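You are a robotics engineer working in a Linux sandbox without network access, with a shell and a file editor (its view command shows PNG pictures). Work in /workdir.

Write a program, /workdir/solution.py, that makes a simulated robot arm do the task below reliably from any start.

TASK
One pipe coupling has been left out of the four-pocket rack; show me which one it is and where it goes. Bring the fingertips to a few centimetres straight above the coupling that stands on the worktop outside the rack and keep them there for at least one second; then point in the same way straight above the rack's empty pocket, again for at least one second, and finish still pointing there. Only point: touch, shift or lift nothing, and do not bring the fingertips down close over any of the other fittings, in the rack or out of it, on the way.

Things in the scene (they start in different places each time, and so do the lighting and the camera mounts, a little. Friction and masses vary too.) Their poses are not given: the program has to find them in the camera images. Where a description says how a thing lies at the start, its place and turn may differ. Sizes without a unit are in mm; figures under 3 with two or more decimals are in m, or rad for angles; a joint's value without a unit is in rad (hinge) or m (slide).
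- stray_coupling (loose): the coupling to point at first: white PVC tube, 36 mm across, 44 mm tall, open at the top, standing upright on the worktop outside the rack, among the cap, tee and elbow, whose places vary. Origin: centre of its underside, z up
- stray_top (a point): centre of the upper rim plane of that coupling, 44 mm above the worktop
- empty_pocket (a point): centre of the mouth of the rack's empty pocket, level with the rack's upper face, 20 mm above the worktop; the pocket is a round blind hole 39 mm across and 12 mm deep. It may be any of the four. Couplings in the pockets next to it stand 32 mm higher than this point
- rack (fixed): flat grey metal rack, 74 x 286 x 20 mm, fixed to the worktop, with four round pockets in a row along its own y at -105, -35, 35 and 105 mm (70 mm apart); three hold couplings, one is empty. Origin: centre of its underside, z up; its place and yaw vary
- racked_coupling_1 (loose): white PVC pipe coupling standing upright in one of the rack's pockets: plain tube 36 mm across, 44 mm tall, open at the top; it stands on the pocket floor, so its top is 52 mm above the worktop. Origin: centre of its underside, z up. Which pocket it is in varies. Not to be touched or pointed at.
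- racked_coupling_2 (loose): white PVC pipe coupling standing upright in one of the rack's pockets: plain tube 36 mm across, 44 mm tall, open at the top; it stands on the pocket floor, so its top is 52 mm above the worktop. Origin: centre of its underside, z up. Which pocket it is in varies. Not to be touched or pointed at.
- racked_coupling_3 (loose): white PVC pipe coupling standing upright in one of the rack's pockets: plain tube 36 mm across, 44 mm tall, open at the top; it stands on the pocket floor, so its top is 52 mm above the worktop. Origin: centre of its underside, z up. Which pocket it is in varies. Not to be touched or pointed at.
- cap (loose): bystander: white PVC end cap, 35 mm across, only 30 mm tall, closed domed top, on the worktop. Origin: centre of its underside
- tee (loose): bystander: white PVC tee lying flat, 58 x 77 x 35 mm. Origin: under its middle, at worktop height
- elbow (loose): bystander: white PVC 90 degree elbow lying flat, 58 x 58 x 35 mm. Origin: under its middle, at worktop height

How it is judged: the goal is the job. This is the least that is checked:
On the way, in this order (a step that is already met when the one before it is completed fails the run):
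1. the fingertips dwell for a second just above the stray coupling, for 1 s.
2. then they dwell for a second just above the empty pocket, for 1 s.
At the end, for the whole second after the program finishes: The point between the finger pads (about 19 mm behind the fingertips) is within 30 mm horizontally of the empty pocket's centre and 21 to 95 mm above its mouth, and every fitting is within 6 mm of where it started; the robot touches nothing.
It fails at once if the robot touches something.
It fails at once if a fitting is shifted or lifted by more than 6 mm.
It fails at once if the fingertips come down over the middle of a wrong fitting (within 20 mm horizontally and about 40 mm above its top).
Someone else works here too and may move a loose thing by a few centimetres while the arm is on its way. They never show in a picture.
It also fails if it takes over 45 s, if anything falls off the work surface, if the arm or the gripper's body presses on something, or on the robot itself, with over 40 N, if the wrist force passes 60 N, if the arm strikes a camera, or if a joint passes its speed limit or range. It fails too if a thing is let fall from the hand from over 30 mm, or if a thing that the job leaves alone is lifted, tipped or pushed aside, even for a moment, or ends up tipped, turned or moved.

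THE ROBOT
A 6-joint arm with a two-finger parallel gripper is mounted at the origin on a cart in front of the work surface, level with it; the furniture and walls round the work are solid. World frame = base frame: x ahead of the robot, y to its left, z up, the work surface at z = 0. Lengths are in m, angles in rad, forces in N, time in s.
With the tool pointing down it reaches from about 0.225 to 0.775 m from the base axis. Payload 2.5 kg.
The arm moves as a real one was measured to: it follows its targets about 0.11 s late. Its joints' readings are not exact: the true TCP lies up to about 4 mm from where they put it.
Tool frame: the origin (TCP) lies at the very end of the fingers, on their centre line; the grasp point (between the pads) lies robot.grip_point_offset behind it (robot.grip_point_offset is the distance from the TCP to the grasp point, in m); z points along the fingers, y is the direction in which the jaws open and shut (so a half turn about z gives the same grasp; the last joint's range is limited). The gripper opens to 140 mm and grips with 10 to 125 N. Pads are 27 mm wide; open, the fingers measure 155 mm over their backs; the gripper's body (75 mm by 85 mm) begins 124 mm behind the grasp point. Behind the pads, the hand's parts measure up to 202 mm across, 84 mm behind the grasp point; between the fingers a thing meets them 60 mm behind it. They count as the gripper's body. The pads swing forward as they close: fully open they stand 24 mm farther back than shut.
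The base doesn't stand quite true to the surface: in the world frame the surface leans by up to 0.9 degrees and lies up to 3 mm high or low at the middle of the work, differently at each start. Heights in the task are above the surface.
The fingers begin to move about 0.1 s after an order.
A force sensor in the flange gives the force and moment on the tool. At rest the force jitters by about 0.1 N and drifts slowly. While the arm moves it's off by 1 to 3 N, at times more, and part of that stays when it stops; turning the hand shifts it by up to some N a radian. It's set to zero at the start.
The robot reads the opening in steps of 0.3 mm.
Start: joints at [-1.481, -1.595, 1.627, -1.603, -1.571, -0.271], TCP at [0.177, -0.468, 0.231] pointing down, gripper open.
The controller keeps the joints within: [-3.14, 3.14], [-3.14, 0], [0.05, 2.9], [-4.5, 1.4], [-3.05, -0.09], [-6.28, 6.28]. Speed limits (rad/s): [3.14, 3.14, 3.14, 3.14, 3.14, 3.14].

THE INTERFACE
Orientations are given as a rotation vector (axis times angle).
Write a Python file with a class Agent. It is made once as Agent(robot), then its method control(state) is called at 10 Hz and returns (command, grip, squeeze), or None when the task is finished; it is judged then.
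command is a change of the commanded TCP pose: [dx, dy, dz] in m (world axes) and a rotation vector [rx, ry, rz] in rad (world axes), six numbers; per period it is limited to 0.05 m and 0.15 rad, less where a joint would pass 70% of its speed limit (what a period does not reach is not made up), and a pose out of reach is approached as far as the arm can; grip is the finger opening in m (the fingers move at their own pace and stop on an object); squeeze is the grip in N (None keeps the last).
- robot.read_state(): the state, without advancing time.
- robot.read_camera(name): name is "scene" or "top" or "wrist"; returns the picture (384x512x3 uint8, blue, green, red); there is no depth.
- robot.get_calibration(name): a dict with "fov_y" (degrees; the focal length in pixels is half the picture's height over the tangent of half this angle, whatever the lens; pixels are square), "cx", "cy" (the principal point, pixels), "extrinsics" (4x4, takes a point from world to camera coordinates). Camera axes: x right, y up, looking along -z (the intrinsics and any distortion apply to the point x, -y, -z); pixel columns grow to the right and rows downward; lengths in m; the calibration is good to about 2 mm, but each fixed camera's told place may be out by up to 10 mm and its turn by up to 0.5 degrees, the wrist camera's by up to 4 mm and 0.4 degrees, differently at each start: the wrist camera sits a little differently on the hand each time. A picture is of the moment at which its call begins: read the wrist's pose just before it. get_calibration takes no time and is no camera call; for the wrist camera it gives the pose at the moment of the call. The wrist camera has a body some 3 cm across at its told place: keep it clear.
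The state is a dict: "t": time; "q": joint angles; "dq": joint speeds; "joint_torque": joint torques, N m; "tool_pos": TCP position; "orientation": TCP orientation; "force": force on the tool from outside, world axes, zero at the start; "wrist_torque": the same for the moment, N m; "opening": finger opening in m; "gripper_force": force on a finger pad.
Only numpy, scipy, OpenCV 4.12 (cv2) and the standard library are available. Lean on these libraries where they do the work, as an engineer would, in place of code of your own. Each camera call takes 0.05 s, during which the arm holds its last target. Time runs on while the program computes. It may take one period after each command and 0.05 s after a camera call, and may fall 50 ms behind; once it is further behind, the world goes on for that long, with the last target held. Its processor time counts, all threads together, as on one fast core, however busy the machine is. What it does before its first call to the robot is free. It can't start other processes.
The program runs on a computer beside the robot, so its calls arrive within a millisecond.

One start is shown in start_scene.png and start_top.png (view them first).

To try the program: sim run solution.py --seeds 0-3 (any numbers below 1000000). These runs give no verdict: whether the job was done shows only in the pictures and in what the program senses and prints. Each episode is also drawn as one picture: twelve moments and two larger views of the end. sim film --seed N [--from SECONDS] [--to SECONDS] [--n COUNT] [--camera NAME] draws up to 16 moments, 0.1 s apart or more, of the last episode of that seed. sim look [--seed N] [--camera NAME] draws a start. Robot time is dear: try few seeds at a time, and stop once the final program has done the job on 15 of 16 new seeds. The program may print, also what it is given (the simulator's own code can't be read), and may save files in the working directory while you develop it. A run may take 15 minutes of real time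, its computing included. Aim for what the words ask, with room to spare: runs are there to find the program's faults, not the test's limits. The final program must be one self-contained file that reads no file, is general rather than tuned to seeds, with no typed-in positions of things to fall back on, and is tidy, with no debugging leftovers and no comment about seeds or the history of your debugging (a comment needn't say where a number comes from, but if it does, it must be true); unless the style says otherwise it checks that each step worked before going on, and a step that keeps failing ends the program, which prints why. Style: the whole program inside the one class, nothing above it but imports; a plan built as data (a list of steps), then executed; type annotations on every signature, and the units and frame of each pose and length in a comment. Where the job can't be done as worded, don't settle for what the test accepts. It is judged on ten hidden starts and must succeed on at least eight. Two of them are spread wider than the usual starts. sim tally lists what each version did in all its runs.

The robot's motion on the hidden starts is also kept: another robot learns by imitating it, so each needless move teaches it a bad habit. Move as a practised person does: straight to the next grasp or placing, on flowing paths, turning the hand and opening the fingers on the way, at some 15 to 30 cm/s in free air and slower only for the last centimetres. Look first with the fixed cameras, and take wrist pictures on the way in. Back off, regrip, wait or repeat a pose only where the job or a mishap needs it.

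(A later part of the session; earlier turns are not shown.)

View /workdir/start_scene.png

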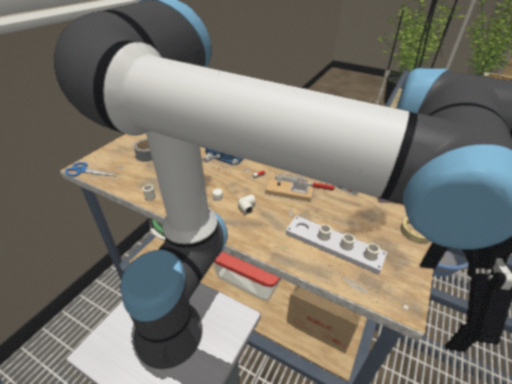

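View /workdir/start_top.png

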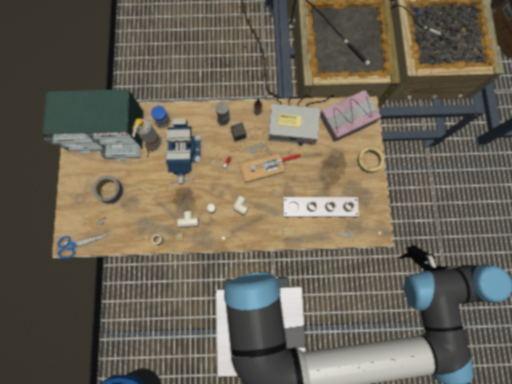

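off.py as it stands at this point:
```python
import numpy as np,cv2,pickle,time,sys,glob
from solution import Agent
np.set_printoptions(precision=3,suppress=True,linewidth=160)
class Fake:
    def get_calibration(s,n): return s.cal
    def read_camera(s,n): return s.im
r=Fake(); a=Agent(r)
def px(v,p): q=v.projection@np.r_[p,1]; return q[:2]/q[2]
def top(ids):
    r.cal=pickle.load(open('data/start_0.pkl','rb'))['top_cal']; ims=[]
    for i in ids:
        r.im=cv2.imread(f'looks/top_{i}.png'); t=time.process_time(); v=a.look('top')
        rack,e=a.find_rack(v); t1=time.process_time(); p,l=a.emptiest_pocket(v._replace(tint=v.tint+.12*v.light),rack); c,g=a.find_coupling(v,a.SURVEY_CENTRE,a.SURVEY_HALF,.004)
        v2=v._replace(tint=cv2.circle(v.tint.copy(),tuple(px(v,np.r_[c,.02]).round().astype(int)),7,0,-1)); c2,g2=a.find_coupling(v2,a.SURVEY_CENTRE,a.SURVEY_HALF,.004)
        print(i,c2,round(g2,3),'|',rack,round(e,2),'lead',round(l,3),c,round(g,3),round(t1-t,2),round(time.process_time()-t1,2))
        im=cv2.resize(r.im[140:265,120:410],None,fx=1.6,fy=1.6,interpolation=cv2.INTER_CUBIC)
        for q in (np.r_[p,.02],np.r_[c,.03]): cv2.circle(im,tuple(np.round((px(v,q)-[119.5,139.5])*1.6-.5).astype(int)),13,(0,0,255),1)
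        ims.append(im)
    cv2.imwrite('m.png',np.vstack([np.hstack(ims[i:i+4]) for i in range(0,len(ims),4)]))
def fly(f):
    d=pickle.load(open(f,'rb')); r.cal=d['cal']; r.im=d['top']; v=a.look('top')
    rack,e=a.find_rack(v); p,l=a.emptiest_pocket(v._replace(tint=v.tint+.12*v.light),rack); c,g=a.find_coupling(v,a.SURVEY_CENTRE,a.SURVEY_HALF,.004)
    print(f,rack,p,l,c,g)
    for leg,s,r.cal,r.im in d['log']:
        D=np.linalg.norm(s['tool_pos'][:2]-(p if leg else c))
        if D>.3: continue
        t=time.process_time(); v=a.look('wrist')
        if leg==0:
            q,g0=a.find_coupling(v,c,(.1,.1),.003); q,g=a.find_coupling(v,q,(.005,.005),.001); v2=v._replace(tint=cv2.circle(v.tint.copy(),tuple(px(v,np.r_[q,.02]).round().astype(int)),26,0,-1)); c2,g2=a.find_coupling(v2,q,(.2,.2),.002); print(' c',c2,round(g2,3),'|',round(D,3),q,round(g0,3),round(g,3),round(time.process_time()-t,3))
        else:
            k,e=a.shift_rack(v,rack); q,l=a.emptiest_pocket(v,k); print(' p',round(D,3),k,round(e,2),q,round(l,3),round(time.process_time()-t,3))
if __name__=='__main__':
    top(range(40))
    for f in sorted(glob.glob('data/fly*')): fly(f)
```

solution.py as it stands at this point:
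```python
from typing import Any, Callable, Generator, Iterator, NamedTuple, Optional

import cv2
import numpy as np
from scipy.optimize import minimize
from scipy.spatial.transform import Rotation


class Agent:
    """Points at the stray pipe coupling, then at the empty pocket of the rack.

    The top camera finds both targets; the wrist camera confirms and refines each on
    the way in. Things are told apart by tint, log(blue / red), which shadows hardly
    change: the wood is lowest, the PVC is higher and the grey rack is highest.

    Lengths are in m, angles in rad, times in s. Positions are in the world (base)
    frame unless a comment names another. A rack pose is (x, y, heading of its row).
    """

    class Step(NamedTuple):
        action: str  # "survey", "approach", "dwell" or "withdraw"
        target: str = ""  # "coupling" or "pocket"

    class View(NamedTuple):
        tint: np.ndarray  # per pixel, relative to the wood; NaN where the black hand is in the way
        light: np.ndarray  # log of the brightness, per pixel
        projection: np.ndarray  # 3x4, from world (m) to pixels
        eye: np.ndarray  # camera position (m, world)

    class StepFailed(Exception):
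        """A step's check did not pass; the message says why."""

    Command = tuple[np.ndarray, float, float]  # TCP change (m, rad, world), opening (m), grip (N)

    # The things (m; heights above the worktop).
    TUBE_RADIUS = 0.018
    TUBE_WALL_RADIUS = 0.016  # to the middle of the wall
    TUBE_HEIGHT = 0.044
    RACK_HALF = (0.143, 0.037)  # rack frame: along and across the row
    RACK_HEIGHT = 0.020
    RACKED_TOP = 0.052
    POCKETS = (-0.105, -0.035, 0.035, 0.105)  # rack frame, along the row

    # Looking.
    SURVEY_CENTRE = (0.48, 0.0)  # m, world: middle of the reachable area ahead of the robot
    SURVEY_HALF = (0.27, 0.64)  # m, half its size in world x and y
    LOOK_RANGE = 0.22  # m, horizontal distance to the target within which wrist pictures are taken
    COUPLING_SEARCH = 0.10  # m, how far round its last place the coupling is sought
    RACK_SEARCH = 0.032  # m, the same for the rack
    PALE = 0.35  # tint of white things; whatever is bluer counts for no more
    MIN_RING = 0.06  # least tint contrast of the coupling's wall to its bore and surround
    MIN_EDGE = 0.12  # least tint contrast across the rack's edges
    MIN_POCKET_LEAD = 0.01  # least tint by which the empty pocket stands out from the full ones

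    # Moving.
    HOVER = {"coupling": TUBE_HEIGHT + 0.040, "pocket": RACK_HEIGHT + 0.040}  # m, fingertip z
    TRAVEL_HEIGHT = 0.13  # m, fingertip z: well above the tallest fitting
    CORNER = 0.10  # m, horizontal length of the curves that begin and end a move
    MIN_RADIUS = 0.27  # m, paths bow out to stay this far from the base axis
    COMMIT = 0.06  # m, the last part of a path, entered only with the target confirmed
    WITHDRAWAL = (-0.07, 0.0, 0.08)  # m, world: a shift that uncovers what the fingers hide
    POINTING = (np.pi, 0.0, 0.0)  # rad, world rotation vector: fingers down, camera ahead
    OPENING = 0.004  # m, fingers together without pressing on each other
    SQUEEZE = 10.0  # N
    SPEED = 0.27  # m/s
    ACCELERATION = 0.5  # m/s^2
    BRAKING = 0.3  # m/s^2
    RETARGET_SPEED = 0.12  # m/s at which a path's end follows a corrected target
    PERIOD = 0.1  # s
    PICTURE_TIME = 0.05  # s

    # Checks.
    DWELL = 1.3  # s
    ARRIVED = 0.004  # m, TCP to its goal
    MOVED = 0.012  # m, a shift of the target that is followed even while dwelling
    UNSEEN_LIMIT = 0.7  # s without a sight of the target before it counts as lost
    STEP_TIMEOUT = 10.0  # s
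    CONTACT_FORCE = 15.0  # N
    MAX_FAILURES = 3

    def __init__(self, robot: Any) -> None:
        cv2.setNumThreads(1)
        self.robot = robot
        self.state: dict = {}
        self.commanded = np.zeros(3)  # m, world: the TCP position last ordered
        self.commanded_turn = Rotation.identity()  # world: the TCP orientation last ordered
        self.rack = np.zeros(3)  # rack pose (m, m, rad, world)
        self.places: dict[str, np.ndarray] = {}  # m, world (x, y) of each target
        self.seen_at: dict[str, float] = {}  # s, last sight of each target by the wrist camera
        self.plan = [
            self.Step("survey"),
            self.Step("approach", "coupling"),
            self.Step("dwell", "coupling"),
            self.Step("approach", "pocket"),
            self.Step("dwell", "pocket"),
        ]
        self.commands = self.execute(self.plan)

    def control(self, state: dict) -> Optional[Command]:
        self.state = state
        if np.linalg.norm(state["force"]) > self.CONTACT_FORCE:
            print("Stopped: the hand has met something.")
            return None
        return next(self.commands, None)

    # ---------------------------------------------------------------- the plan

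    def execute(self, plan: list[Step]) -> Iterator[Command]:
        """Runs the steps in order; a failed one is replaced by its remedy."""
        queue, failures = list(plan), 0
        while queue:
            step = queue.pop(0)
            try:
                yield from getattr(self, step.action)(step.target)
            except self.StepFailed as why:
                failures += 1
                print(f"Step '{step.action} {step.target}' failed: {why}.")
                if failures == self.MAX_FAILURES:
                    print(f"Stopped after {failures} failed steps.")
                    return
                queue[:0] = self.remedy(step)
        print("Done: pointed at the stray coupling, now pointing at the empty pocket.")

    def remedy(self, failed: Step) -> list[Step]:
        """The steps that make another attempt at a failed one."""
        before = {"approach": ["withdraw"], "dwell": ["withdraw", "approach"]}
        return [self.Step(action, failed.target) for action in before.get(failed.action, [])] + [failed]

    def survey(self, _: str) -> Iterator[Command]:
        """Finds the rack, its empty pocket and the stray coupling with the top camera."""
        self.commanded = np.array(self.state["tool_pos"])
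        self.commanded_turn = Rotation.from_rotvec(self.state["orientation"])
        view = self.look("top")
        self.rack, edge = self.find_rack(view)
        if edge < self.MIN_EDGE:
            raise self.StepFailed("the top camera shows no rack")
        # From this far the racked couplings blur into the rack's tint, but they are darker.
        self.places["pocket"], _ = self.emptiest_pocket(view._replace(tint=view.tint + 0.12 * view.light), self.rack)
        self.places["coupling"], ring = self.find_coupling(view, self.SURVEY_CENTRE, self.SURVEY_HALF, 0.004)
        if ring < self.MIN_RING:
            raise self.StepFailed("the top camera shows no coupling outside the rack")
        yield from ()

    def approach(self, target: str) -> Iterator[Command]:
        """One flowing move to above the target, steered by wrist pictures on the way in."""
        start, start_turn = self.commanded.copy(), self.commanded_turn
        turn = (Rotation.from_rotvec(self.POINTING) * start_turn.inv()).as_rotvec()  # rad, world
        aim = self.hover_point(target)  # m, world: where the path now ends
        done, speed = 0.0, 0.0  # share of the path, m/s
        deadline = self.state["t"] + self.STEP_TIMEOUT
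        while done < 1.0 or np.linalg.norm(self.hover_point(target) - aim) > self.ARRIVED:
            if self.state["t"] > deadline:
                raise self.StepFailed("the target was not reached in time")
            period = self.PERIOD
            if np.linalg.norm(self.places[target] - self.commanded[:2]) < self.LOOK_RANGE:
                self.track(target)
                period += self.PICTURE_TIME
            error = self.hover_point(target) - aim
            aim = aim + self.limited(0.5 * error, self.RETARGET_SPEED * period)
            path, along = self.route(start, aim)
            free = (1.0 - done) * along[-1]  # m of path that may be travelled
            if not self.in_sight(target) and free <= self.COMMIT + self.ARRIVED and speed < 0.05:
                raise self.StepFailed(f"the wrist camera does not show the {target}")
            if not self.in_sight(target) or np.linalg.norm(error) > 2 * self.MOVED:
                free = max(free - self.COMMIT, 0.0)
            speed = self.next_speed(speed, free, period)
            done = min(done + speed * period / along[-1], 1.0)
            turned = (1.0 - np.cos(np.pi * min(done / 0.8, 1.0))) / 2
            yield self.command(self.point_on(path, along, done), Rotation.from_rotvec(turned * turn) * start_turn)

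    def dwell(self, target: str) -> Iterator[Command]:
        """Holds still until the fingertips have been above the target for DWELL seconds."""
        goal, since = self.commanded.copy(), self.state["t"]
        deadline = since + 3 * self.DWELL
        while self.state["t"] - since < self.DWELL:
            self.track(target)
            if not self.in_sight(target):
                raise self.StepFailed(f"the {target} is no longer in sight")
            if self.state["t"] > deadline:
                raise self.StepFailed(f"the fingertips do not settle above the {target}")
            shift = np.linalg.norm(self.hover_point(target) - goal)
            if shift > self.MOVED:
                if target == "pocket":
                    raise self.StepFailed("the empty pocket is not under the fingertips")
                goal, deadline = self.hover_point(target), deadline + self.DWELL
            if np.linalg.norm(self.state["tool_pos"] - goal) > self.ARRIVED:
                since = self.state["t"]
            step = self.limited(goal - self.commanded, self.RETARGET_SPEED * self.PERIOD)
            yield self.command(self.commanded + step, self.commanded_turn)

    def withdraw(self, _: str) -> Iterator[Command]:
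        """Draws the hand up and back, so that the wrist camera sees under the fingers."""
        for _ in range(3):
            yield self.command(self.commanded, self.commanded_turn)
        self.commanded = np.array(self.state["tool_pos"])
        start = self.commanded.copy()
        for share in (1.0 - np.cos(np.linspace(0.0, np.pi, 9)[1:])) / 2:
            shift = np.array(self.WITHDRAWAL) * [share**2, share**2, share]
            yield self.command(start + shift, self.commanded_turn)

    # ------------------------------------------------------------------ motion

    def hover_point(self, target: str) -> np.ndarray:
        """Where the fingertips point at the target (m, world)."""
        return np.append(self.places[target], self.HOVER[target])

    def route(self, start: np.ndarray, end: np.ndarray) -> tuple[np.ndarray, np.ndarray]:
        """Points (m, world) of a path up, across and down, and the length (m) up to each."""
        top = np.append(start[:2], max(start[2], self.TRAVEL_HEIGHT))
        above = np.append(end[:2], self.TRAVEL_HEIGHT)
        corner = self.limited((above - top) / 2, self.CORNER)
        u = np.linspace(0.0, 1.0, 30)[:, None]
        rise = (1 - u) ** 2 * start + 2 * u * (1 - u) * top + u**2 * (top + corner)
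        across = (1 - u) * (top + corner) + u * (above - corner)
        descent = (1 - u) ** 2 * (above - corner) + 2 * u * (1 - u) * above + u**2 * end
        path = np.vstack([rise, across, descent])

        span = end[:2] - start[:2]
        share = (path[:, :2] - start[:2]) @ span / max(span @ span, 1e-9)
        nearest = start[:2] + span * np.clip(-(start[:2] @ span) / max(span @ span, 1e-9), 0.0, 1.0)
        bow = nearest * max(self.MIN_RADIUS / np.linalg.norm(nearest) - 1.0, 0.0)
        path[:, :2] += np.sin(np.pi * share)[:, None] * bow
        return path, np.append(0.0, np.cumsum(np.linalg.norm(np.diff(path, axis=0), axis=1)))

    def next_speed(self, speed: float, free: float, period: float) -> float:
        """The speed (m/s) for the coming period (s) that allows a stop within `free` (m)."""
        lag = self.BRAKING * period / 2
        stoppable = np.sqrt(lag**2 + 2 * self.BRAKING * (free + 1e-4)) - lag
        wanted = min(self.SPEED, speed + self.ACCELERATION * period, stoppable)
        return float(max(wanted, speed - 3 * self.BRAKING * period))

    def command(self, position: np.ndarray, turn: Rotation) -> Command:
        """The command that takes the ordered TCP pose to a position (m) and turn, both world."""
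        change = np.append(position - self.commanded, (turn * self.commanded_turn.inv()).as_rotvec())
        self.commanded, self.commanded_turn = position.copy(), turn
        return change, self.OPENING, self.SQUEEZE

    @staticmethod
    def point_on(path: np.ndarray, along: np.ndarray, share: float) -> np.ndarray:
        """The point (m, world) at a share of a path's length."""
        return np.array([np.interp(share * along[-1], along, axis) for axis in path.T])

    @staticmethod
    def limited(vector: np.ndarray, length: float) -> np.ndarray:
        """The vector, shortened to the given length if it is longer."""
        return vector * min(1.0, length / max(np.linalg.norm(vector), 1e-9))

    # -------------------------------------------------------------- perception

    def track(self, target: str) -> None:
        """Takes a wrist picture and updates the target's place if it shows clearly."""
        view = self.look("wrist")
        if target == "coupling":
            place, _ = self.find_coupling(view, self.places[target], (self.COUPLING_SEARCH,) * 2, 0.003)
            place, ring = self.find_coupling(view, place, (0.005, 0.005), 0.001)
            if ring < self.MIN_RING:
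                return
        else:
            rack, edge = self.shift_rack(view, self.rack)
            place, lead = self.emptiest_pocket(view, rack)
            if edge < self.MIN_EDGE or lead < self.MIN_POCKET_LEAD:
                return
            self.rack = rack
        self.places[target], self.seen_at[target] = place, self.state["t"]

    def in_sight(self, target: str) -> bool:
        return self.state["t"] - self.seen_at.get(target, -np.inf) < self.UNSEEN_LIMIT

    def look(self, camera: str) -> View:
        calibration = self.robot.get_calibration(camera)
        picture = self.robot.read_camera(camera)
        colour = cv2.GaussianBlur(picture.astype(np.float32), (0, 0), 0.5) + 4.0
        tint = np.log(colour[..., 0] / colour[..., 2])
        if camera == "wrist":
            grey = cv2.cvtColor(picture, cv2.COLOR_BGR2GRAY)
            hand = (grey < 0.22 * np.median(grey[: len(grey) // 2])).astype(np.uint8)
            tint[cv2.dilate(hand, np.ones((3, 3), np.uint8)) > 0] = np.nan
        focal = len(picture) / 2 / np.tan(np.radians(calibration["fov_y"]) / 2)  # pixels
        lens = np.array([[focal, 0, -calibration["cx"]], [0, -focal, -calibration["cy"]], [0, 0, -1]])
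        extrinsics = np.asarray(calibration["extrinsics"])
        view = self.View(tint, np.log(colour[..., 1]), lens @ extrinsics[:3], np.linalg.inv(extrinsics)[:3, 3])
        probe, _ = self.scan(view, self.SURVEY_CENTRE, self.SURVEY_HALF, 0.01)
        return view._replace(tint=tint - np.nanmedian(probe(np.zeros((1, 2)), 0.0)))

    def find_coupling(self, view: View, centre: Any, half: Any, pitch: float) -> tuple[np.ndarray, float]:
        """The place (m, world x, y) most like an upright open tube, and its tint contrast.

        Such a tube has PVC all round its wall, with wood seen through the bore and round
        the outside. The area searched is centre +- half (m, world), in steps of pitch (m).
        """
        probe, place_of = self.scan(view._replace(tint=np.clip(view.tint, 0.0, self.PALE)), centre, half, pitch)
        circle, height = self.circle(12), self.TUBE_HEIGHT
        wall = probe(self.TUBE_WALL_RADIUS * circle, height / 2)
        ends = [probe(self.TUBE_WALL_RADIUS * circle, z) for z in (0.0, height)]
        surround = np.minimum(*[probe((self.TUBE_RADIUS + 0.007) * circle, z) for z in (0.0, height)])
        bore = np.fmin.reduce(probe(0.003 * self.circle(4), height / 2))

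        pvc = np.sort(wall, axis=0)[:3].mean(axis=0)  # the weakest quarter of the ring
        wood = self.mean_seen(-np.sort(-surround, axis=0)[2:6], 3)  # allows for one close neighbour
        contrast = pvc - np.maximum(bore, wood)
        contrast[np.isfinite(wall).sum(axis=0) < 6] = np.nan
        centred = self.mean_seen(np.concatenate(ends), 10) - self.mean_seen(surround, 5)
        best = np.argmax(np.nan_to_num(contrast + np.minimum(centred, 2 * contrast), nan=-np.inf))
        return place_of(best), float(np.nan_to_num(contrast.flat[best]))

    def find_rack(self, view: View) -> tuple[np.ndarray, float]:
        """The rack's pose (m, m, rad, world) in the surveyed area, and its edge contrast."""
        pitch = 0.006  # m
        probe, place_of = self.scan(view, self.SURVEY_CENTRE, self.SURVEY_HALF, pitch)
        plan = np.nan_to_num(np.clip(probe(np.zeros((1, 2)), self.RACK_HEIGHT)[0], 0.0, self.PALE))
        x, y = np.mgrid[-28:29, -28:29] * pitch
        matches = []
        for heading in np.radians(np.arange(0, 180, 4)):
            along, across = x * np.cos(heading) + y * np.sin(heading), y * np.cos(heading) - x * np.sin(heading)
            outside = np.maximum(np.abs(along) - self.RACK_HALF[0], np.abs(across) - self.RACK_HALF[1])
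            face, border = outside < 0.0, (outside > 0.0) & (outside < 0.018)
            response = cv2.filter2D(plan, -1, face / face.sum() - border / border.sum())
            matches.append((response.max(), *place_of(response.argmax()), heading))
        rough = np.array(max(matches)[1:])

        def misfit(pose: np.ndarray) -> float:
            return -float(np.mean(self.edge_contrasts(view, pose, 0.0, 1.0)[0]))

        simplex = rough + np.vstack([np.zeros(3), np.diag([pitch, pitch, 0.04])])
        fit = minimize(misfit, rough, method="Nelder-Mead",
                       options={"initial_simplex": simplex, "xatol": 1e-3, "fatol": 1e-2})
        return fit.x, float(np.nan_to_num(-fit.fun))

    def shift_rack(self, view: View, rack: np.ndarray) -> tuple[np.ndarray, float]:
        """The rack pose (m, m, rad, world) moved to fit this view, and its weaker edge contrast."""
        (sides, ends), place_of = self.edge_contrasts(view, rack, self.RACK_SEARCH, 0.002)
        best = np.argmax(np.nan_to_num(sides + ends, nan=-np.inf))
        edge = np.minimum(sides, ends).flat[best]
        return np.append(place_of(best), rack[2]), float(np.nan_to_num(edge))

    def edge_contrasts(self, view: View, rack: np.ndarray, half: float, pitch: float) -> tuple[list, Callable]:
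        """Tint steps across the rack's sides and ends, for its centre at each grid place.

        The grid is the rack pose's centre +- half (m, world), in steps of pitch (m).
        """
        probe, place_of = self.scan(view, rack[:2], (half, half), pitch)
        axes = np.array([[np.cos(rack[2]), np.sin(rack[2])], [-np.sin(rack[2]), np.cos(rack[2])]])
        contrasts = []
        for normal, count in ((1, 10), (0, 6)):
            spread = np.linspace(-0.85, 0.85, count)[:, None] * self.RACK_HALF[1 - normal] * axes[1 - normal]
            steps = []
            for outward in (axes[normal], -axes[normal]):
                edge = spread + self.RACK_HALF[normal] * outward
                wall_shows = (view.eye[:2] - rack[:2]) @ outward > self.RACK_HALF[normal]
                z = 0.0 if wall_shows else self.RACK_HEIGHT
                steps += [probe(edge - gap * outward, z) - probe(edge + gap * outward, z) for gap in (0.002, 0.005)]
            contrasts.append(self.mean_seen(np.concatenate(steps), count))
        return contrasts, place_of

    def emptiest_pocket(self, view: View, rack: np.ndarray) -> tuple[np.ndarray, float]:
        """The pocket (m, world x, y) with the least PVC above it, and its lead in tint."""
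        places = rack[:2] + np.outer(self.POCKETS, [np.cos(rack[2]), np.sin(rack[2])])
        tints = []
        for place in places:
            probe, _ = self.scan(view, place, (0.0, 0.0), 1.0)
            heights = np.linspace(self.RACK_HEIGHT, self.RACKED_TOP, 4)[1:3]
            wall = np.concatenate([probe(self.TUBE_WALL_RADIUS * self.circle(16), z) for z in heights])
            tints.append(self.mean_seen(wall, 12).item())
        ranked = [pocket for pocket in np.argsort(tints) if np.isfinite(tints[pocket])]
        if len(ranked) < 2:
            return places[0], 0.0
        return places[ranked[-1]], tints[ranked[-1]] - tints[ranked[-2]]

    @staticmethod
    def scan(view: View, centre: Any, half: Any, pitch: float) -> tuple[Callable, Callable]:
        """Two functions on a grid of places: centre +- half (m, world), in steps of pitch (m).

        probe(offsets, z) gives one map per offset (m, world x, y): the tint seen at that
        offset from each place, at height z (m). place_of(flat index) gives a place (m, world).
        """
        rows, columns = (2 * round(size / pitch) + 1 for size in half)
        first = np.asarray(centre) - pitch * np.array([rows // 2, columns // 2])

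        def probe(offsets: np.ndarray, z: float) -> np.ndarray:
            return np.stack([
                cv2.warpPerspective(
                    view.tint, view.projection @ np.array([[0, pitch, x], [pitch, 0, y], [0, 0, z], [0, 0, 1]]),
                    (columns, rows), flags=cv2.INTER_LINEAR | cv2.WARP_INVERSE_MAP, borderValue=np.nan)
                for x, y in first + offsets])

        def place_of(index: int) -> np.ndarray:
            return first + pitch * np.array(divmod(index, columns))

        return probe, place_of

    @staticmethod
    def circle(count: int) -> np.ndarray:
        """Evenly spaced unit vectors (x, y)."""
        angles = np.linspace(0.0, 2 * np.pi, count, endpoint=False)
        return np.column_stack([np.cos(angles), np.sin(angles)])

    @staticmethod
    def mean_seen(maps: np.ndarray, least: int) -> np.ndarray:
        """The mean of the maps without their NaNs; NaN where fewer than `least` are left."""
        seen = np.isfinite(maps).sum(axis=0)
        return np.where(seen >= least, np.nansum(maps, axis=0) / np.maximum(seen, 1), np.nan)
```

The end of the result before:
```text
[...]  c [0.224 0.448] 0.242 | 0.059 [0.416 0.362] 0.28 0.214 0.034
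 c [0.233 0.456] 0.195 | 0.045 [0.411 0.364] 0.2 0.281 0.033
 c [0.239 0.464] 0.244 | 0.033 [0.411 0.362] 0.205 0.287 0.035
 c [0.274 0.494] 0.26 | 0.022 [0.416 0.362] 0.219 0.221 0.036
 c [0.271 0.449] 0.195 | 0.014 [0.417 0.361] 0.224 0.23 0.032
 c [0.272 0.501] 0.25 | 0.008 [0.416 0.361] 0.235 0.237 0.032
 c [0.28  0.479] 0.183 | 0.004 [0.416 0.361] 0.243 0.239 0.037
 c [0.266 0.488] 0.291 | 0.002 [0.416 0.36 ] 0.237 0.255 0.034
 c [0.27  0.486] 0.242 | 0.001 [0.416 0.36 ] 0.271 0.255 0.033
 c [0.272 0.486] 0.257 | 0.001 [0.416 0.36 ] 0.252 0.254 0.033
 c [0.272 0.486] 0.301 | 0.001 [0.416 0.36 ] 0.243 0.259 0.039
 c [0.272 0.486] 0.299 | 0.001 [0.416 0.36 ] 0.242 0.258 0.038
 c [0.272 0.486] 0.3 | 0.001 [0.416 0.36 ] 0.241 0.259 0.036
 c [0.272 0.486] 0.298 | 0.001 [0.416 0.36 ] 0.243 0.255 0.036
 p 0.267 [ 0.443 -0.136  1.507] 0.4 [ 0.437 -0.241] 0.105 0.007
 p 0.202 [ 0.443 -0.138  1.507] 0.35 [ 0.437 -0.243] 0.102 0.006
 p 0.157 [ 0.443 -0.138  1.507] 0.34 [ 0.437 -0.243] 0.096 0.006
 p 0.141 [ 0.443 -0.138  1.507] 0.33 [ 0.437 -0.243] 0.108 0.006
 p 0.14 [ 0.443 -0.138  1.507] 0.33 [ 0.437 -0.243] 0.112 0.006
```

```bash
cd /workdir; python3 - <<'E'
s=open('solution.py').read()
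i=s.index("        circle, height = self.circle(12)"); j=s.index("    def find_rack")
s=s[:i]+'''        circle, height = self.circle(24), self.TUBE_HEIGHT

        def outside(gap: float) -> np.ndarray:
            return np.minimum(*[probe((self.TUBE_RADIUS + gap) * circle, z) for z in (0.0, height)])

        wall = probe(self.TUBE_WALL_RADIUS * circle, height / 2)
        bore = np.fmin.reduce(probe(0.003 * self.circle(4), height / 2))
        pvc = np.sort(wall, axis=0)[:4].mean(axis=0)  # the weakest part of the ring
        wood = self.mean_seen(-np.sort(-outside(0.007), axis=0)[3:9], 6)  # allows for a close neighbour
        contrast = np.nan_to_num(pvc - np.maximum(bore, wood))
        contrast[np.isfinite(wall).sum(axis=0) < 13] = 0.0

        rims = np.concatenate([probe(self.TUBE_WALL_RADIUS * circle, z) for z in (0.0, height)])
        centred = np.nan_to_num(self.mean_seen(rims, 1) - self.mean_seen(outside(0.002), 1))
        best = np.argmax(np.where(contrast >= 0.7 * contrast.max(), centred, -np.inf))
        return place_of(best), float(contrast.flat[best])

'''+s[j:]
s=s.replace("LOOK_RANGE = 0.22","LOOK_RANGE = 0.20")
open('solution.py','w').write(s)
E
python3 off.py | grep -v '^ p'
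```

```text
0 [0.492 0.02 ] 0.0 | [ 0.388 -0.275  1.47 ] 0.21 lead 0.073 [0.476 0.244] 0.115 0.11 0.15
1 [ 0.652 -0.036] 0.002 | [ 0.592 -0.225  1.908] 0.23 lead 0.11 [0.54  0.156] 0.154 0.1 0.13
2 [ 0.296 -0.272] 0.02 | [ 0.487 -0.124  1.529] 0.26 lead 0.112 [0.488 0.176] 0.136 0.1 0.13
3 [ 0.276 -0.596] 0.0 | [ 0.434 -0.142  1.74 ] 0.24 lead 0.065 [0.448 0.184] 0.136 0.1 0.13
4 [ 0.612 -0.512] 0.0 | [ 0.483 -0.137  1.563] 0.28 lead 0.055 [0.384 0.16 ] 0.237 0.11 0.13
5 [ 0.544 -0.516] 0.0 | [ 0.531 -0.23   1.622] 0.33 lead 0.095 [0.344 0.264] 0.227 0.1 0.14
6 [ 0.64  -0.056] 0.009 | [ 0.53  -0.171  1.571] 0.24 lead 0.061 [0.536 0.36 ] 0.127 0.11 0.14
7 [ 0.28  -0.568] 0.0 | [ 0.504 -0.207  1.579] 0.25 lead 0.064 [0.536 0.112] 0.202 0.1 0.12
8 [ 0.58  -0.328] 0.0 | [ 0.553 -0.21   1.911] 0.34 lead 0.117 [0.404 0.404] 0.25 0.1 0.12
9 [ 0.684 -0.544] 0.0 | [ 0.526 -0.212  1.736] 0.29 lead 0.073 [ 0.456 -0.016] 0.208 0.1 0.13
10 [0.612 0.312] 0.0 | [ 0.536 -0.146  1.642] 0.25 lead 0.113 [0.34  0.344] 0.124 0.12 0.14
11 [ 0.26  -0.048] 0.004 | [ 0.341 -0.316  1.452] 0.22 lead 0.099 [0.456 0.236] 0.161 0.12 0.14
12 [ 0.264 -0.548] 0.006 | [ 0.468 -0.105  1.527] 0.26 lead 0.036 [0.448 0.368] 0.171 0.11 0.14
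13 [ 0.536 -0.376] 0.0 | [ 0.44  -0.177  1.601] 0.21 lead 0.089 [0.5   0.052] 0.134 0.11 0.13
14 [0.736 0.332] 0.001 | [ 0.513 -0.201  1.856] 0.26 lead 0.135 [0.436 0.388] 0.157 0.12 0.14
15 [ 0.624 -0.056] 0.009 | [ 0.42  -0.233  1.427] 0.25 lead 0.056 [0.388 0.452] 0.202 0.12 0.14
16 [ 0.716 -0.528] 0.0 | [ 0.508 -0.148  1.594] 0.29 lead 0.067 [0.512 0.136] 0.212 0.12 0.14
17 [ 0.516 -0.348] 0.003 | [ 0.495 -0.227  1.648] 0.23 lead 0.104 [0.468 0.088] 0.175 0.11 0.13
18 [ 0.732 -0.168] 0.0 | [ 0.462 -0.138  1.445] 0.26 lead 0.087 [0.432 0.132] 0.144 0.11 0.13
19 [ 0.624 -0.04 ] 0.004 | [ 0.491 -0.234  1.495] 0.26 lead 0.103 [ 0.528 -0.032] 0.173 0.11 0.14
20 [ 0.464 -0.38 ] 0.001 | [ 0.446 -0.298  1.714] 0.19 lead 0.084 [0.444 0.448] 0.086 0.12 0.14
21 [ 0.612 -0.036] 0.001 | [ 0.394 -0.152  1.495] 0.23 lead 0.048 [0.476 0.096] 0.168 0.11 0.14
22 [ 0.484 -0.328] 0.0 | [ 0.483 -0.21   1.729] 0.31 lead 0.077 [0.444 0.104] 0.254 0.11 0.14
23 [ 0.296 -0.04 ] 0.013 | [ 0.479 -0.103  1.582] 0.25 lead 0.08 [0.42  0.384] 0.129 0.12 0.14
24 [ 0.512 -0.424] 0.006 | [ 0.532 -0.261  1.691] 0.24 lead 0.076 [ 0.468 -0.052] 0.179 0.11 0.15
25 [ 0.304 -0.608] 0.001 | [ 0.489 -0.275  1.71 ] 0.22 lead 0.091 [0.504 0.1  ] 0.133 0.13 0.16
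26 [ 0.264 -0.256] 0.006 | [ 0.524 -0.221  1.742] 0.24 lead 0.085 [0.584 0.192] 0.125 0.11 0.15
27 [ 0.644 -0.028] 0.005 | [ 0.456 -0.231  1.634] 0.27 lead 0.077 [0.472 0.48 ] 0.172 0.12 0.15
28 [ 0.504 -0.284] 0.003 | [ 0.492 -0.165  1.559] 0.21 lead 0.048 [0.416 0.168] 0.189 0.12 0.14
29 [0.732 0.32 ] 0.002 | [ 0.437 -0.272  1.564] 0.24 lead 0.085 [0.444 0.116] 0.131 0.12 0.15
30 [ 0.284 -0.572] 0.01 | [ 0.492 -0.159  1.708] 0.25 lead 0.112 [0.448 0.344] 0.136 0.13 0.15
31 [ 0.304 -0.268] 0.006 | [ 0.529 -0.198  1.748] 0.3 lead 0.079 [0.44  0.104] 0.235 0.12 0.14
32 [ 0.3   -0.268] 0.004 | [ 0.444 -0.07   1.671] 0.25 lead 0.031 [0.564 0.42 ] 0.156 0.12 0.15
33 [ 0.472 -0.12 ] 0.0 | [ 0.389 -0.281  1.482] 0.23 lead 0.048 [0.424 0.088] 0.185 0.12 0.16
34 [ 0.648 -0.044] 0.015 | [ 0.527 -0.245  1.786] 0.28 lead 0.105 [0.512 0.168] 0.171 0.12 0.15
35 [ 0.628 -0.036] 0.011 | [ 0.419 -0.24   1.915] 0.23 lead 0.094 [ 0.48  -0.028] 0.166 0.11 0.15
36 [ 0.612 -0.064] 0.001 | [ 0.362 -0.322  1.6  ] 0.27 lead 0.049 [0.456 0.172] 0.204 0.12 0.16
37 [ 0.26  -0.584] 0.0 | [ 0.442 -0.282  1.79 ] 0.26 lead 0.062 [0.36  0.364] 0.207 0.12 0.15
38 [ 0.608 -0.064] 0.012 | [ 0.435 -0.339  1.654] 0.25 lead 0.072 [0.396 0.224] 0.194 0.12 0.16
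39 [ 0.248 -0.548] 0.001 | [ 0.483 -0.25   1.532] 0.29 lead 0.088 [0.444 0.328] 0.209 0.11 0.16
data/fly_1.pkl [ 0.424 -0.341  1.716] [ 0.439 -0.445] 0.06838250160217285 [0.424 0.408] 0.08766969293355942
 c [0.427 0.419] 0.004 | 0.281 [0.487 0.457] 0.009 0.007 0.103
 c [0.28  0.221] 0.094 | 0.256 [0.426 0.419] 0.008 0.008 0.098
 c [0.281 0.238] 0.117 | 0.233 [0.425 0.424] 0.026 0.029 0.092
 c [0.346 0.232] 0.019 | 0.209 [0.428 0.414] 0.075 0.103 0.087
 c [0.276 0.318] 0.041 | 0.187 [0.428 0.414] 0.215 0.209 0.087
 c [0.504 0.564] 0.082 | 0.165 [0.428 0.414] 0.192 0.199 0.088
 c [0.274 0.372] 0.118 | 0.144 [0.428 0.414] 0.181 0.19 0.091
 c [0.284 0.396] 0.173 | 0.124 [0.428 0.414] 0.179 0.185 0.09
 c [0.282 0.419] 0.09 | 0.106 [0.428 0.415] 0.16 0.178 0.095
 c [0.287 0.431] 0.112 | 0.088 [0.429 0.415] 0.168 0.171 0.089
 c [0.285 0.451] 0.128 | 0.072 [0.429 0.415] 0.166 0.178 0.087
 c [0.229 0.401] 0.109 | 0.057 [0.429 0.415] 0.164 0.168 0.09
 c [0.233 0.411] 0.117 | 0.043 [0.429 0.415] 0.16 0.171 0.087
 c [0.239 0.42 ] 0.09 | 0.031 [0.429 0.416] 0.164 0.16 0.088
 c [0.275 0.501] 0.134 | 0.021 [0.429 0.415] 0.161 0.165 0.09
 c [0.282 0.496] 0.104 | 0.013 [0.43  0.416] 0.157 0.16 0.092
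 c [0.29  0.498] 0.104 | 0.008 [0.43  0.416] 0.153 0.155 0.091
 c [0.286 0.508] 0.116 | 0.004 [0.428 0.416] 0.154 0.169 0.086
 c [0.288 0.538] 0.084 | 0.003 [0.43  0.416] 0.131 0.139 0.093
 c [0.278 0.518] 0.093 | 0.002 [0.43  0.416] 0.1 0.114 0.096
 c [0.292 0.502] 0.121 | 0.002 [0.43  0.416] 0.097 0.11 0.093
 c [0.274 0.437] 0.117 | 0.002 [0.43  0.417] 0.104 0.104 0.093
 c [0.287 0.51 ] 0.117 | 0.002 [0.431 0.416] 0.091 0.108 0.087
 c [0.288 0.51 ] 0.106 | 0.002 [0.432 0.416] 0.093 0.126 0.088
 c [0.288 0.51 ] 0.107 | 0.002 [0.432 0.416] 0.094 0.122 0.09
data/fly_2.pkl [ 0.457 -0.123  1.544] [ 0.458 -0.088] 0.033356547355651855 [0.428 0.356] 0.15957198788722357
 c [0.595 0.289] 0.177 | 0.293 [0.421 0.367] 0.028 0.034 0.083
 c [0.588 0.288] 0.148 | 0.268 [0.422 0.364] 0.036 0.032 0.081
 c [0.275 0.244] 0.169 | 0.244 [0.421 0.362] 0.025 0.032 0.086
 c [0.282 0.252] 0.253 | 0.22 [0.422 0.35 ] 0.222 0.222 0.082
 c [0.584 0.272] 0.054 | 0.196 [0.422 0.35 ] 0.212 0.212 0.085
 c [0.262 0.312] 0.067 | 0.174 [0.422 0.35 ] 0.224 0.224 0.081
 c [0.274 0.327] 0.124 | 0.152 [0.422 0.349] 0.215 0.215 0.082
 c [0.276 0.342] 0.172 | 0.132 [0.422 0.35 ] 0.215 0.215 0.09
 c [0.286 0.355] 0.148 | 0.112 [0.422 0.349] 0.204 0.188 0.092
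 c [0.285 0.367] 0.185 | 0.093 [0.423 0.349] 0.188 0.191 0.097
 c [0.283 0.388] 0.194 | 0.076 [0.423 0.35 ] 0.19 0.191 0.09
 c [0.287 0.408] 0.12 | 0.061 [0.423 0.35 ] 0.209 0.207 0.088
 c [0.289 0.414] 0.141 | 0.046 [0.423 0.35 ] 0.201 0.206 0.095
 c [0.289 0.424] 0.076 | 0.034 [0.423 0.35 ] 0.199 0.199 0.09
 c [0.289 0.44 ] 0.122 | 0.024 [0.423 0.35 ] 0.212 0.215 0.089
 c [0.277 0.462] 0.157 | 0.015 [0.423 0.35 ] 0.224 0.221 0.089
 c [0.279 0.464] 0.101 | 0.01 [0.423 0.35 ] 0.221 0.216 0.091
 c [0.291 0.456] 0.184 | 0.007 [0.423 0.35 ] 0.229 0.229 0.086
 c [0.291 0.458] 0.193 | 0.005 [0.423 0.35 ] 0.227 0.228 0.089
 c [0.285 0.502] 0.111 | 0.005 [0.423 0.35 ] 0.234 0.237 0.091
 c [0.291 0.486] 0.1 | 0.005 [0.423 0.35 ] 0.231 0.235 0.091
 c [0.287 0.486] 0.108 | 0.005 [0.423 0.35 ] 0.234 0.239 0.094
 c [0.287 0.486] 0.106 | 0.005 [0.423 0.35 ] 0.233 0.235 0.093
 c [0.287 0.486] 0.108 | 0.005 [0.423 0.35 ] 0.233 0.235 0.094
 c [0.287 0.486] 0.108 | 0.005 [0.423 0.35 ] 0.231 0.236 0.088
data/fly_3.pkl [ 0.447 -0.142  1.507] [ 0.441 -0.247] 0.08052206039428711 [0.424 0.356] 0.13340197503566742
 c [0.586 0.289] 0.049 | 0.292 [0.414 0.381] 0.047 0.047 0.086
 c [0.278 0.189] 0.1 | 0.267 [0.414 0.379] 0.024 0.059 0.094
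 c [0.27  0.186] 0.13 | 0.243 [0.412 0.376] 0.044 0.042 0.088
 c [0.278 0.202] 0.254 | 0.219 [0.416 0.362] 0.06 0.064 0.086
 c [0.241 0.392] 0.044 | 0.195 [0.415 0.362] 0.188 0.188 0.086
 c [0.267 0.301] 0.069 | 0.173 [0.415 0.361] 0.182 0.176 0.091
 c [0.271 0.317] 0.172 | 0.151 [0.415 0.361] 0.168 0.171 0.086
 c [0.276 0.331] 0.213 | 0.131 [0.416 0.361] 0.175 0.171 0.083
 c [0.282 0.345] 0.178 | 0.111 [0.416 0.361] 0.189 0.19 0.081
 c [0.28  0.365] 0.232 | 0.092 [0.416 0.361] 0.178 0.186 0.082
 c [0.278 0.387] 0.135 | 0.075 [0.416 0.361] 0.188 0.187 0.088
 c [0.284 0.415] 0.125 | 0.059 [0.416 0.361] 0.197 0.179 0.083
 c [0.284 0.415] 0.153 | 0.045 [0.414 0.361] 0.175 0.186 0.08
 c [0.233 0.485] 0.115 | 0.033 [0.417 0.361] 0.194 0.187 0.088
 c [0.286 0.439] 0.14 | 0.022 [0.416 0.361] 0.192 0.187 0.081
 c [0.273 0.451] 0.099 | 0.014 [0.417 0.361] 0.199 0.205 0.085
 c [0.279 0.455] 0.111 | 0.008 [0.417 0.361] 0.195 0.207 0.081
 c [0.285 0.455] 0.18 | 0.004 [0.417 0.361] 0.212 0.219 0.081
 c [0.286 0.456] 0.135 | 0.002 [0.416 0.36 ] 0.228 0.233 0.082
 c [0.271 0.481] 0.146 | 0.001 [0.417 0.361] 0.232 0.234 0.079
 c [0.285 0.465] 0.108 | 0.001 [0.417 0.361] 0.229 0.232 0.081
 c [0.287 0.477] 0.088 | 0.001 [0.417 0.361] 0.231 0.234 0.083
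 c [0.285 0.485] 0.083 | 0.001 [0.417 0.361] 0.225 0.234 0.087
 c [0.285 0.485] 0.082 | 0.001 [0.417 0.361] 0.227 0.23 0.091
 c [0.285 0.485] 0.084 | 0.001 [0.417 0.361] 0.224 0.234 0.092
```

```bash
cd /workdir; cat > fp.py <<'E'
from off import *
out=[]
for f in sorted(glob.glob('data/fly*')):
    d=pickle.load(open(f,'rb')); c=d['stray'][:2]
    for leg,s,r.cal,r.im in d['log']:
        if leg or np.linalg.norm(s['tool_pos'][:2]-c)>.25: continue
        v=a.look('wrist'); q,g=a.find_coupling(v,c,(.04,.04),.002)
        v2=v._replace(tint=cv2.circle(v.tint.copy(),tuple(px(v,np.r_[q,.02]).round().astype(int)),26,0,-1)); c2,g2=a.find_coupling(v2,q,(.2,.2),.002)
        if g2>.06:
            p=tuple(px(v,np.r_[c2,.022])); A=cv2.getRectSubPix(r.im,(70,70),p); B=cv2.getRectSubPix(np.nan_to_num(np.clip(v.tint/.35,0,1)*200+55).astype(np.uint8),(70,70),p)
            out.append((g2,cv2.putText(cv2.resize(np.vstack([A,np.dstack([B]*3)]),None,fx=3,fy=3),'%.2f'%g2,(0,20),0,.7,(0,0,255),2)))
out.sort(key=lambda o:-o[0]); print(len(out)); o=[x[1] for x in out[:16]]
while len(o)<16: o.append(np.zeros((420,210,3),np.uint8))
cv2.imwrite('m.png',np.vstack([np.hstack(o[:8]),np.hstack(o[8:])]))
E
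python3 fp.py
```

View /workdir/m.png

```text
65
```

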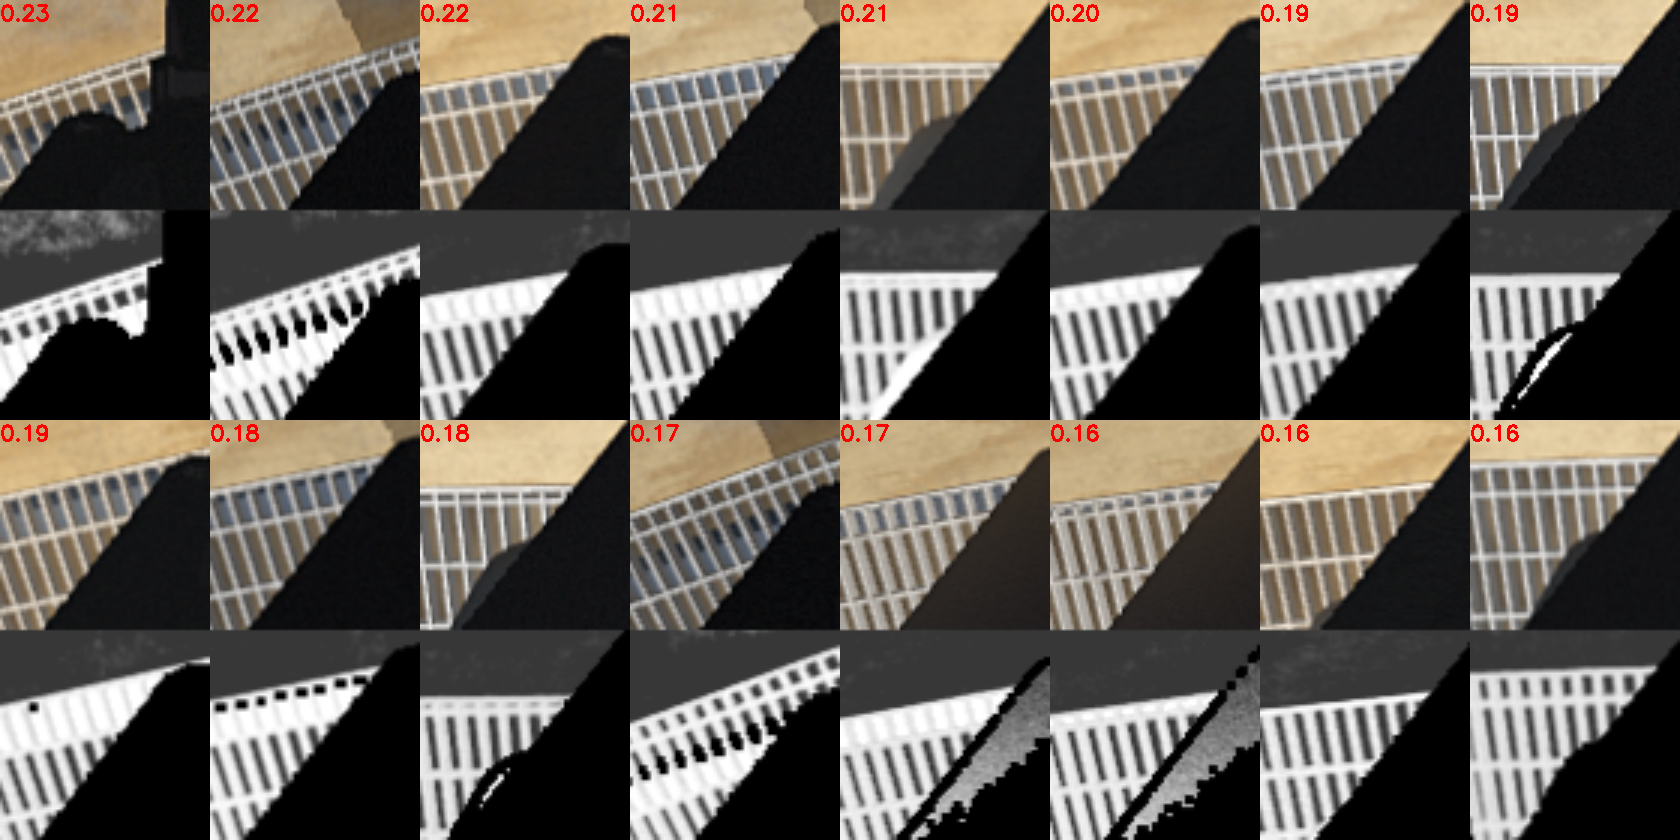

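```bash
cd /workdir; python3 - <<'E'
s=open('solution.py').read()
def rep(a,b):
    global s
    assert s.count(a)==1,a
    s=s.replace(a,b)
rep('''            grey = cv2.cvtColor(picture, cv2.COLOR_BGR2GRAY)
            hand = (grey < 0.22 * np.median(grey[: len(grey) // 2])).astype(np.uint8)
''','''            # Closing fills the slots of the floor grating, which would pass for bores.
            tint = cv2.morphologyEx(tint, cv2.MORPH_CLOSE, np.ones((5, 5), np.uint8))
            grey = cv2.cvtColor(picture, cv2.COLOR_BGR2GRAY)
            hand = (grey < 0.3 * np.median(grey[: len(grey) // 2])).astype(np.uint8)
''')
rep('''            place, _ = self.find_coupling(view, self.places[target], (self.COUPLING_SEARCH,) * 2, 0.003)
            place, ring = self.find_coupling(view, place, (0.005, 0.005), 0.001)
            if ring < self.MIN_RING:
                return
''','''            place, ring = self.find_coupling(view, self.places[target], (0.03, 0.03), 0.002)
            if ring < self.MIN_RING["wrist"]:
                place, ring = self.find_coupling(view, self.places[target], (self.COUPLING_SEARCH,) * 2, 0.003)
            if ring < self.MIN_RING["wrist"]:
                return
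''')
rep('''if ring < self.MIN_RING:''','''if ring < self.MIN_RING["top"]:''')
rep('''MIN_RING = 0.06  # least tint contrast of the coupling's wall to its bore and surround''','''MIN_RING = {"top": 0.03, "wrist": 0.07}  # least tint contrast of a tube's wall to the wood''')
open('solution.py','w').write(s)
s=open('off.py').read()
s=s.replace("q,g=a.find_coupling(v,q,(.005,.005),.001)","q,g=a.find_coupling(v,c,(.03,.03),.002); tt=time.process_time()-t").replace("round(g,3),round(time.process_time()-t,3)","round(g,3),round(tt,3)").replace("    top(range(40))\n","")
open('off.py','w').write(s)
E
python3 off.py; python3 fp.py; python3 -c "
import pickle,cv2,numpy as np
for n in (1,2,3):
    im=[l for l in pickle.load(open(f'data/fly_{n}.pkl','rb'))['log'] if l[0]==0][-1][3]; g=cv2.cvtColor(im,6); print(np.median(g[:192]),g[212:260:8,284],np.percentile(g[:192],[1,5,10]))"
```

```text
data/fly_1.pkl [ 0.424 -0.341  1.716] [ 0.439 -0.445] 0.06838250160217285 [0.424 0.408] 0.08766969293355942
 c [0.48  0.466] 0.01 | 0.281 [0.426 0.43 ] 0.013 0.001 0.016
 c [0.28 0.23] 0.027 | 0.256 [0.426 0.416] 0.004 0.002 0.016
 c [0.36  0.588] 0.008 | 0.233 [0.426 0.424] 0.019 0.017 0.017
 c [0.478 0.466] 0.016 | 0.209 [0.426 0.426] 0.022 0.025 0.015
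 c [0.344 0.232] 0.029 | 0.187 [0.424 0.424] 0.022 0.025 0.016
 c [0.508 0.562] 0.073 | 0.165 [0.424 0.424] 0.009 0.01 0.016
 c [0.274 0.376] 0.052 | 0.144 [0.428 0.414] 0.128 0.13 0.019
 c [0.272 0.398] 0.08 | 0.124 [0.428 0.414] 0.173 0.176 0.019
 c [0.276 0.412] 0.055 | 0.106 [0.428 0.414] 0.15 0.171 0.015
 c [0.282 0.424] 0.105 | 0.088 [0.428 0.414] 0.153 0.172 0.016
 c [0.286 0.438] 0.106 | 0.072 [0.428 0.414] 0.163 0.153 0.016
 c [0.284 0.454] 0.099 | 0.057 [0.428 0.416] 0.162 0.167 0.016
 c [0.288 0.466] 0.102 | 0.043 [0.428 0.416] 0.15 0.161 0.016
 c [0.282 0.482] 0.052 | 0.031 [0.43  0.416] 0.146 0.152 0.015
 c [0.288 0.488] 0.03 | 0.021 [0.43  0.416] 0.16 0.141 0.016
 c [0.284 0.5  ] 0.04 | 0.013 [0.43  0.416] 0.152 0.144 0.015
 c [0.284 0.506] 0.041 | 0.008 [0.43  0.416] 0.143 0.155 0.017
 c [0.234 0.418] 0.04 | 0.004 [0.43  0.416] 0.141 0.155 0.017
 c [0.292 0.506] 0.042 | 0.003 [0.43  0.416] 0.158 0.171 0.015
 c [0.292 0.508] 0.043 | 0.002 [0.43  0.416] 0.158 0.172 0.015
 c [0.292 0.508] 0.087 | 0.002 [0.43  0.416] 0.161 0.173 0.016
 c [0.38  0.344] 0.037 | 0.002 [0.43  0.416] 0.166 0.176 0.015
 c [0.38  0.344] 0.038 | 0.002 [0.43  0.416] 0.163 0.171 0.016
 c [0.38  0.344] 0.037 | 0.002 [0.43  0.416] 0.164 0.171 0.017
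 c [0.38  0.344] 0.033 | 0.002 [0.43  0.416] 0.164 0.173 0.018
 p 0.269 [ 0.422 -0.327  1.716] 0.32 [ 0.437 -0.431] 0.079 0.008
 p 0.203 [ 0.422 -0.327  1.716] 0.3 [ 0.437 -0.431] 0.077 0.008
 p 0.146 [ 0.422 -0.327  1.716] 0.28 [ 0.437 -0.431] 0.074 0.007
 p 0.103 [ 0.42  -0.327  1.716] 0.3 [ 0.435 -0.431] 0.071 0.007
 p 0.078 [ 0.42  -0.327  1.716] 0.3 [ 0.435 -0.431] 0.066 0.007
 p 0.072 [ 0.42  -0.329  1.716] 0.3 [ 0.435 -0.433] 0.074 0.006
 p 0.071 [ 0.42  -0.327  1.716] 0.3 [ 0.435 -0.431] 0.071 0.006
data/fly_2.pkl [ 0.457 -0.123  1.544] [ 0.458 -0.088] 0.033356547355651855 [0.428 0.356] 0.15957198788722357
 c [0.592 0.294] 0.158 | 0.293 [0.422 0.366] 0.022 0.029 0.016
 c [0.59 0.29] 0.15 | 0.268 [0.422 0.364] 0.024 0.021 0.016
 c [0.588 0.282] 0.113 | 0.244 [0.42  0.362] 0.017 0.019 0.016
 c [0.588 0.284] 0.071 | 0.22 [0.42  0.362] 0.016 0.026 0.015
 c [0.584 0.278] 0.043 | 0.196 [0.42 0.36] 0.013 0.03 0.015
 c [0.584 0.272] 0.048 | 0.174 [0.422 0.35 ] 0.104 0.104 0.015
 c [0.348 0.232] 0.019 | 0.152 [0.422 0.35 ] 0.199 0.199 0.016
 c [0.276 0.342] 0.009 | 0.132 [0.422 0.35 ] 0.192 0.192 0.016
 c [0.276 0.36 ] 0.02 | 0.112 [0.422 0.35 ] 0.177 0.177 0.014
 c [0.284 0.366] 0.028 | 0.093 [0.422 0.35 ] 0.176 0.176 0.015
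 c [0.286 0.398] 0.013 | 0.076 [0.422 0.35 ] 0.181 0.181 0.015
 c [0.286 0.406] 0.008 | 0.061 [0.422 0.35 ] 0.199 0.199 0.015
 c [0.59  0.166] 0.073 | 0.046 [0.424 0.35 ] 0.196 0.195 0.014
 c [0.234 0.368] 0.029 | 0.034 [0.424 0.35 ] 0.197 0.201 0.015
 c [0.246 0.376] 0.046 | 0.024 [0.424 0.35 ] 0.204 0.197 0.014
 c [0.25  0.382] 0.046 | 0.015 [0.424 0.35 ] 0.212 0.207 0.014
 c [0.29  0.462] 0.015 | 0.01 [0.424 0.35 ] 0.219 0.214 0.013
 c [0.256 0.39 ] 0.044 | 0.007 [0.424 0.35 ] 0.226 0.225 0.014
 c [0.568 0.154] 0.04 | 0.005 [0.424 0.35 ] 0.221 0.223 0.015
 c [0.264 0.39 ] 0.032 | 0.005 [0.424 0.35 ] 0.228 0.228 0.015
 c [0.342 0.226] 0.023 | 0.005 [0.424 0.35 ] 0.228 0.228 0.015
 c [0.24 0.37] 0.027 | 0.005 [0.424 0.35 ] 0.229 0.229 0.014
 c [0.24 0.37] 0.034 | 0.005 [0.424 0.35 ] 0.227 0.229 0.014
 c [0.24 0.37] 0.03 | 0.005 [0.424 0.35 ] 0.228 0.229 0.014
 c [0.24 0.37] 0.031 | 0.005 [0.424 0.35 ] 0.226 0.227 0.015
 p 0.269 [ 0.457 -0.127  1.544] 0.37 [ 0.458 -0.092] 0.102 0.008
 p 0.194 [ 0.457 -0.129  1.544] 0.38 [ 0.458 -0.094] 0.094 0.006
 p 0.121 [ 0.457 -0.129  1.544] 0.38 [ 0.458 -0.094] 0.081 0.007
 p 0.059 [ 0.457 -0.129  1.544] 0.36 [ 0.458 -0.094] 0.099 0.007
 p 0.016 [ 0.457 -0.129  1.544] 0.36 [ 0.458 -0.094] 0.107 0.007
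 p 0.002 [ 0.457 -0.129  1.544] 0.35 [ 0.458 -0.094] 0.113 0.006
 p 0.002 [ 0.457 -0.129  1.544] 0.34 [ 0.458 -0.094] 0.113 0.006
data/fly_3.pkl [ 0.447 -0.142  1.507] [ 0.441 -0.247] 0.08052206039428711 [0.424 0.356] 0.13340197503566742
 c [0.592 0.29 ] 0.207 | 0.292 [0.414 0.38 ] 0.04 0.048 0.014
 c [0.59  0.284] 0.144 | 0.267 [0.414 0.378] 0.019 0.044 0.015
 c [0.586 0.284] 0.117 | 0.243 [0.414 0.376] 0.023 0.037 0.015
 c [0.582 0.284] 0.076 | 0.219 [0.414 0.374] 0.03 0.03 0.014
 c [0.582 0.276] 0.075 | 0.195 [0.414 0.374] 0.047 0.04 0.015
 c [0.578 0.272] 0.017 | 0.173 [0.412 0.372] 0.038 0.05 0.013
 c [0.488 0.53 ] 0.01 | 0.151 [0.416 0.362] 0.071 0.072 0.014
 c [0.27 0.34] 0.014 | 0.131 [0.416 0.362] 0.157 0.164 0.015
 c [0.272 0.352] 0.018 | 0.111 [0.416 0.362] 0.161 0.164 0.014
 c [0.282 0.368] 0.021 | 0.092 [0.416 0.362] 0.165 0.169 0.015
 c [0.272 0.394] 0.014 | 0.075 [0.416 0.362] 0.165 0.163 0.015
 c [0.27  0.406] 0.017 | 0.059 [0.416 0.362] 0.18 0.177 0.014
 c [0.284 0.41 ] 0.019 | 0.045 [0.416 0.362] 0.169 0.166 0.016
 c [0.374 0.336] 0.03 | 0.033 [0.416 0.362] 0.178 0.176 0.015
 c [0.232 0.374] 0.041 | 0.022 [0.416 0.362] 0.17 0.172 0.015
 c [0.216 0.358] 0.039 | 0.014 [0.416 0.362] 0.182 0.184 0.014
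 c [0.28  0.452] 0.029 | 0.008 [0.416 0.36 ] 0.195 0.205 0.014
 c [0.228 0.366] 0.042 | 0.004 [0.416 0.36 ] 0.21 0.208 0.013
 c [0.348 0.236] 0.024 | 0.002 [0.416 0.36 ] 0.224 0.226 0.014
 c [0.37 0.38] 0.026 | 0.001 [0.416 0.36 ] 0.231 0.224 0.015
 c [0.236 0.366] 0.032 | 0.001 [0.416 0.36 ] 0.226 0.226 0.016
 c [0.372 0.38 ] 0.029 | 0.001 [0.416 0.36 ] 0.225 0.226 0.016
 c [0.372 0.38 ] 0.034 | 0.001 [0.416 0.36 ] 0.223 0.225 0.015
 c [0.592 0.554] 0.022 | 0.001 [0.416 0.36 ] 0.222 0.226 0.016
 c [0.372 0.38 ] 0.032 | 0.001 [0.416 0.36 ] 0.223 0.226 0.015
 p 0.267 [ 0.443 -0.136  1.507] 0.38 [ 0.437 -0.241] 0.099 0.007
 p 0.202 [ 0.443 -0.138  1.507] 0.33 [ 0.437 -0.243] 0.096 0.006
 p 0.157 [ 0.443 -0.136  1.507] 0.33 [ 0.437 -0.241] 0.097 0.006
 p 0.141 [ 0.443 -0.138  1.507] 0.32 [ 0.437 -0.243] 0.102 0.006
 p 0.14 [ 0.443 -0.138  1.507] 0.32 [ 0.437 -0.243] 0.106 0.006
20
162.0 [49 48 45 45 43 37] [64. 95. 99.]
189.0 [18 17 18 25 22 21] [ 44.  89. 128.]
168.0 [21 22 20 20 31 24] [ 71.  93. 120.]
```

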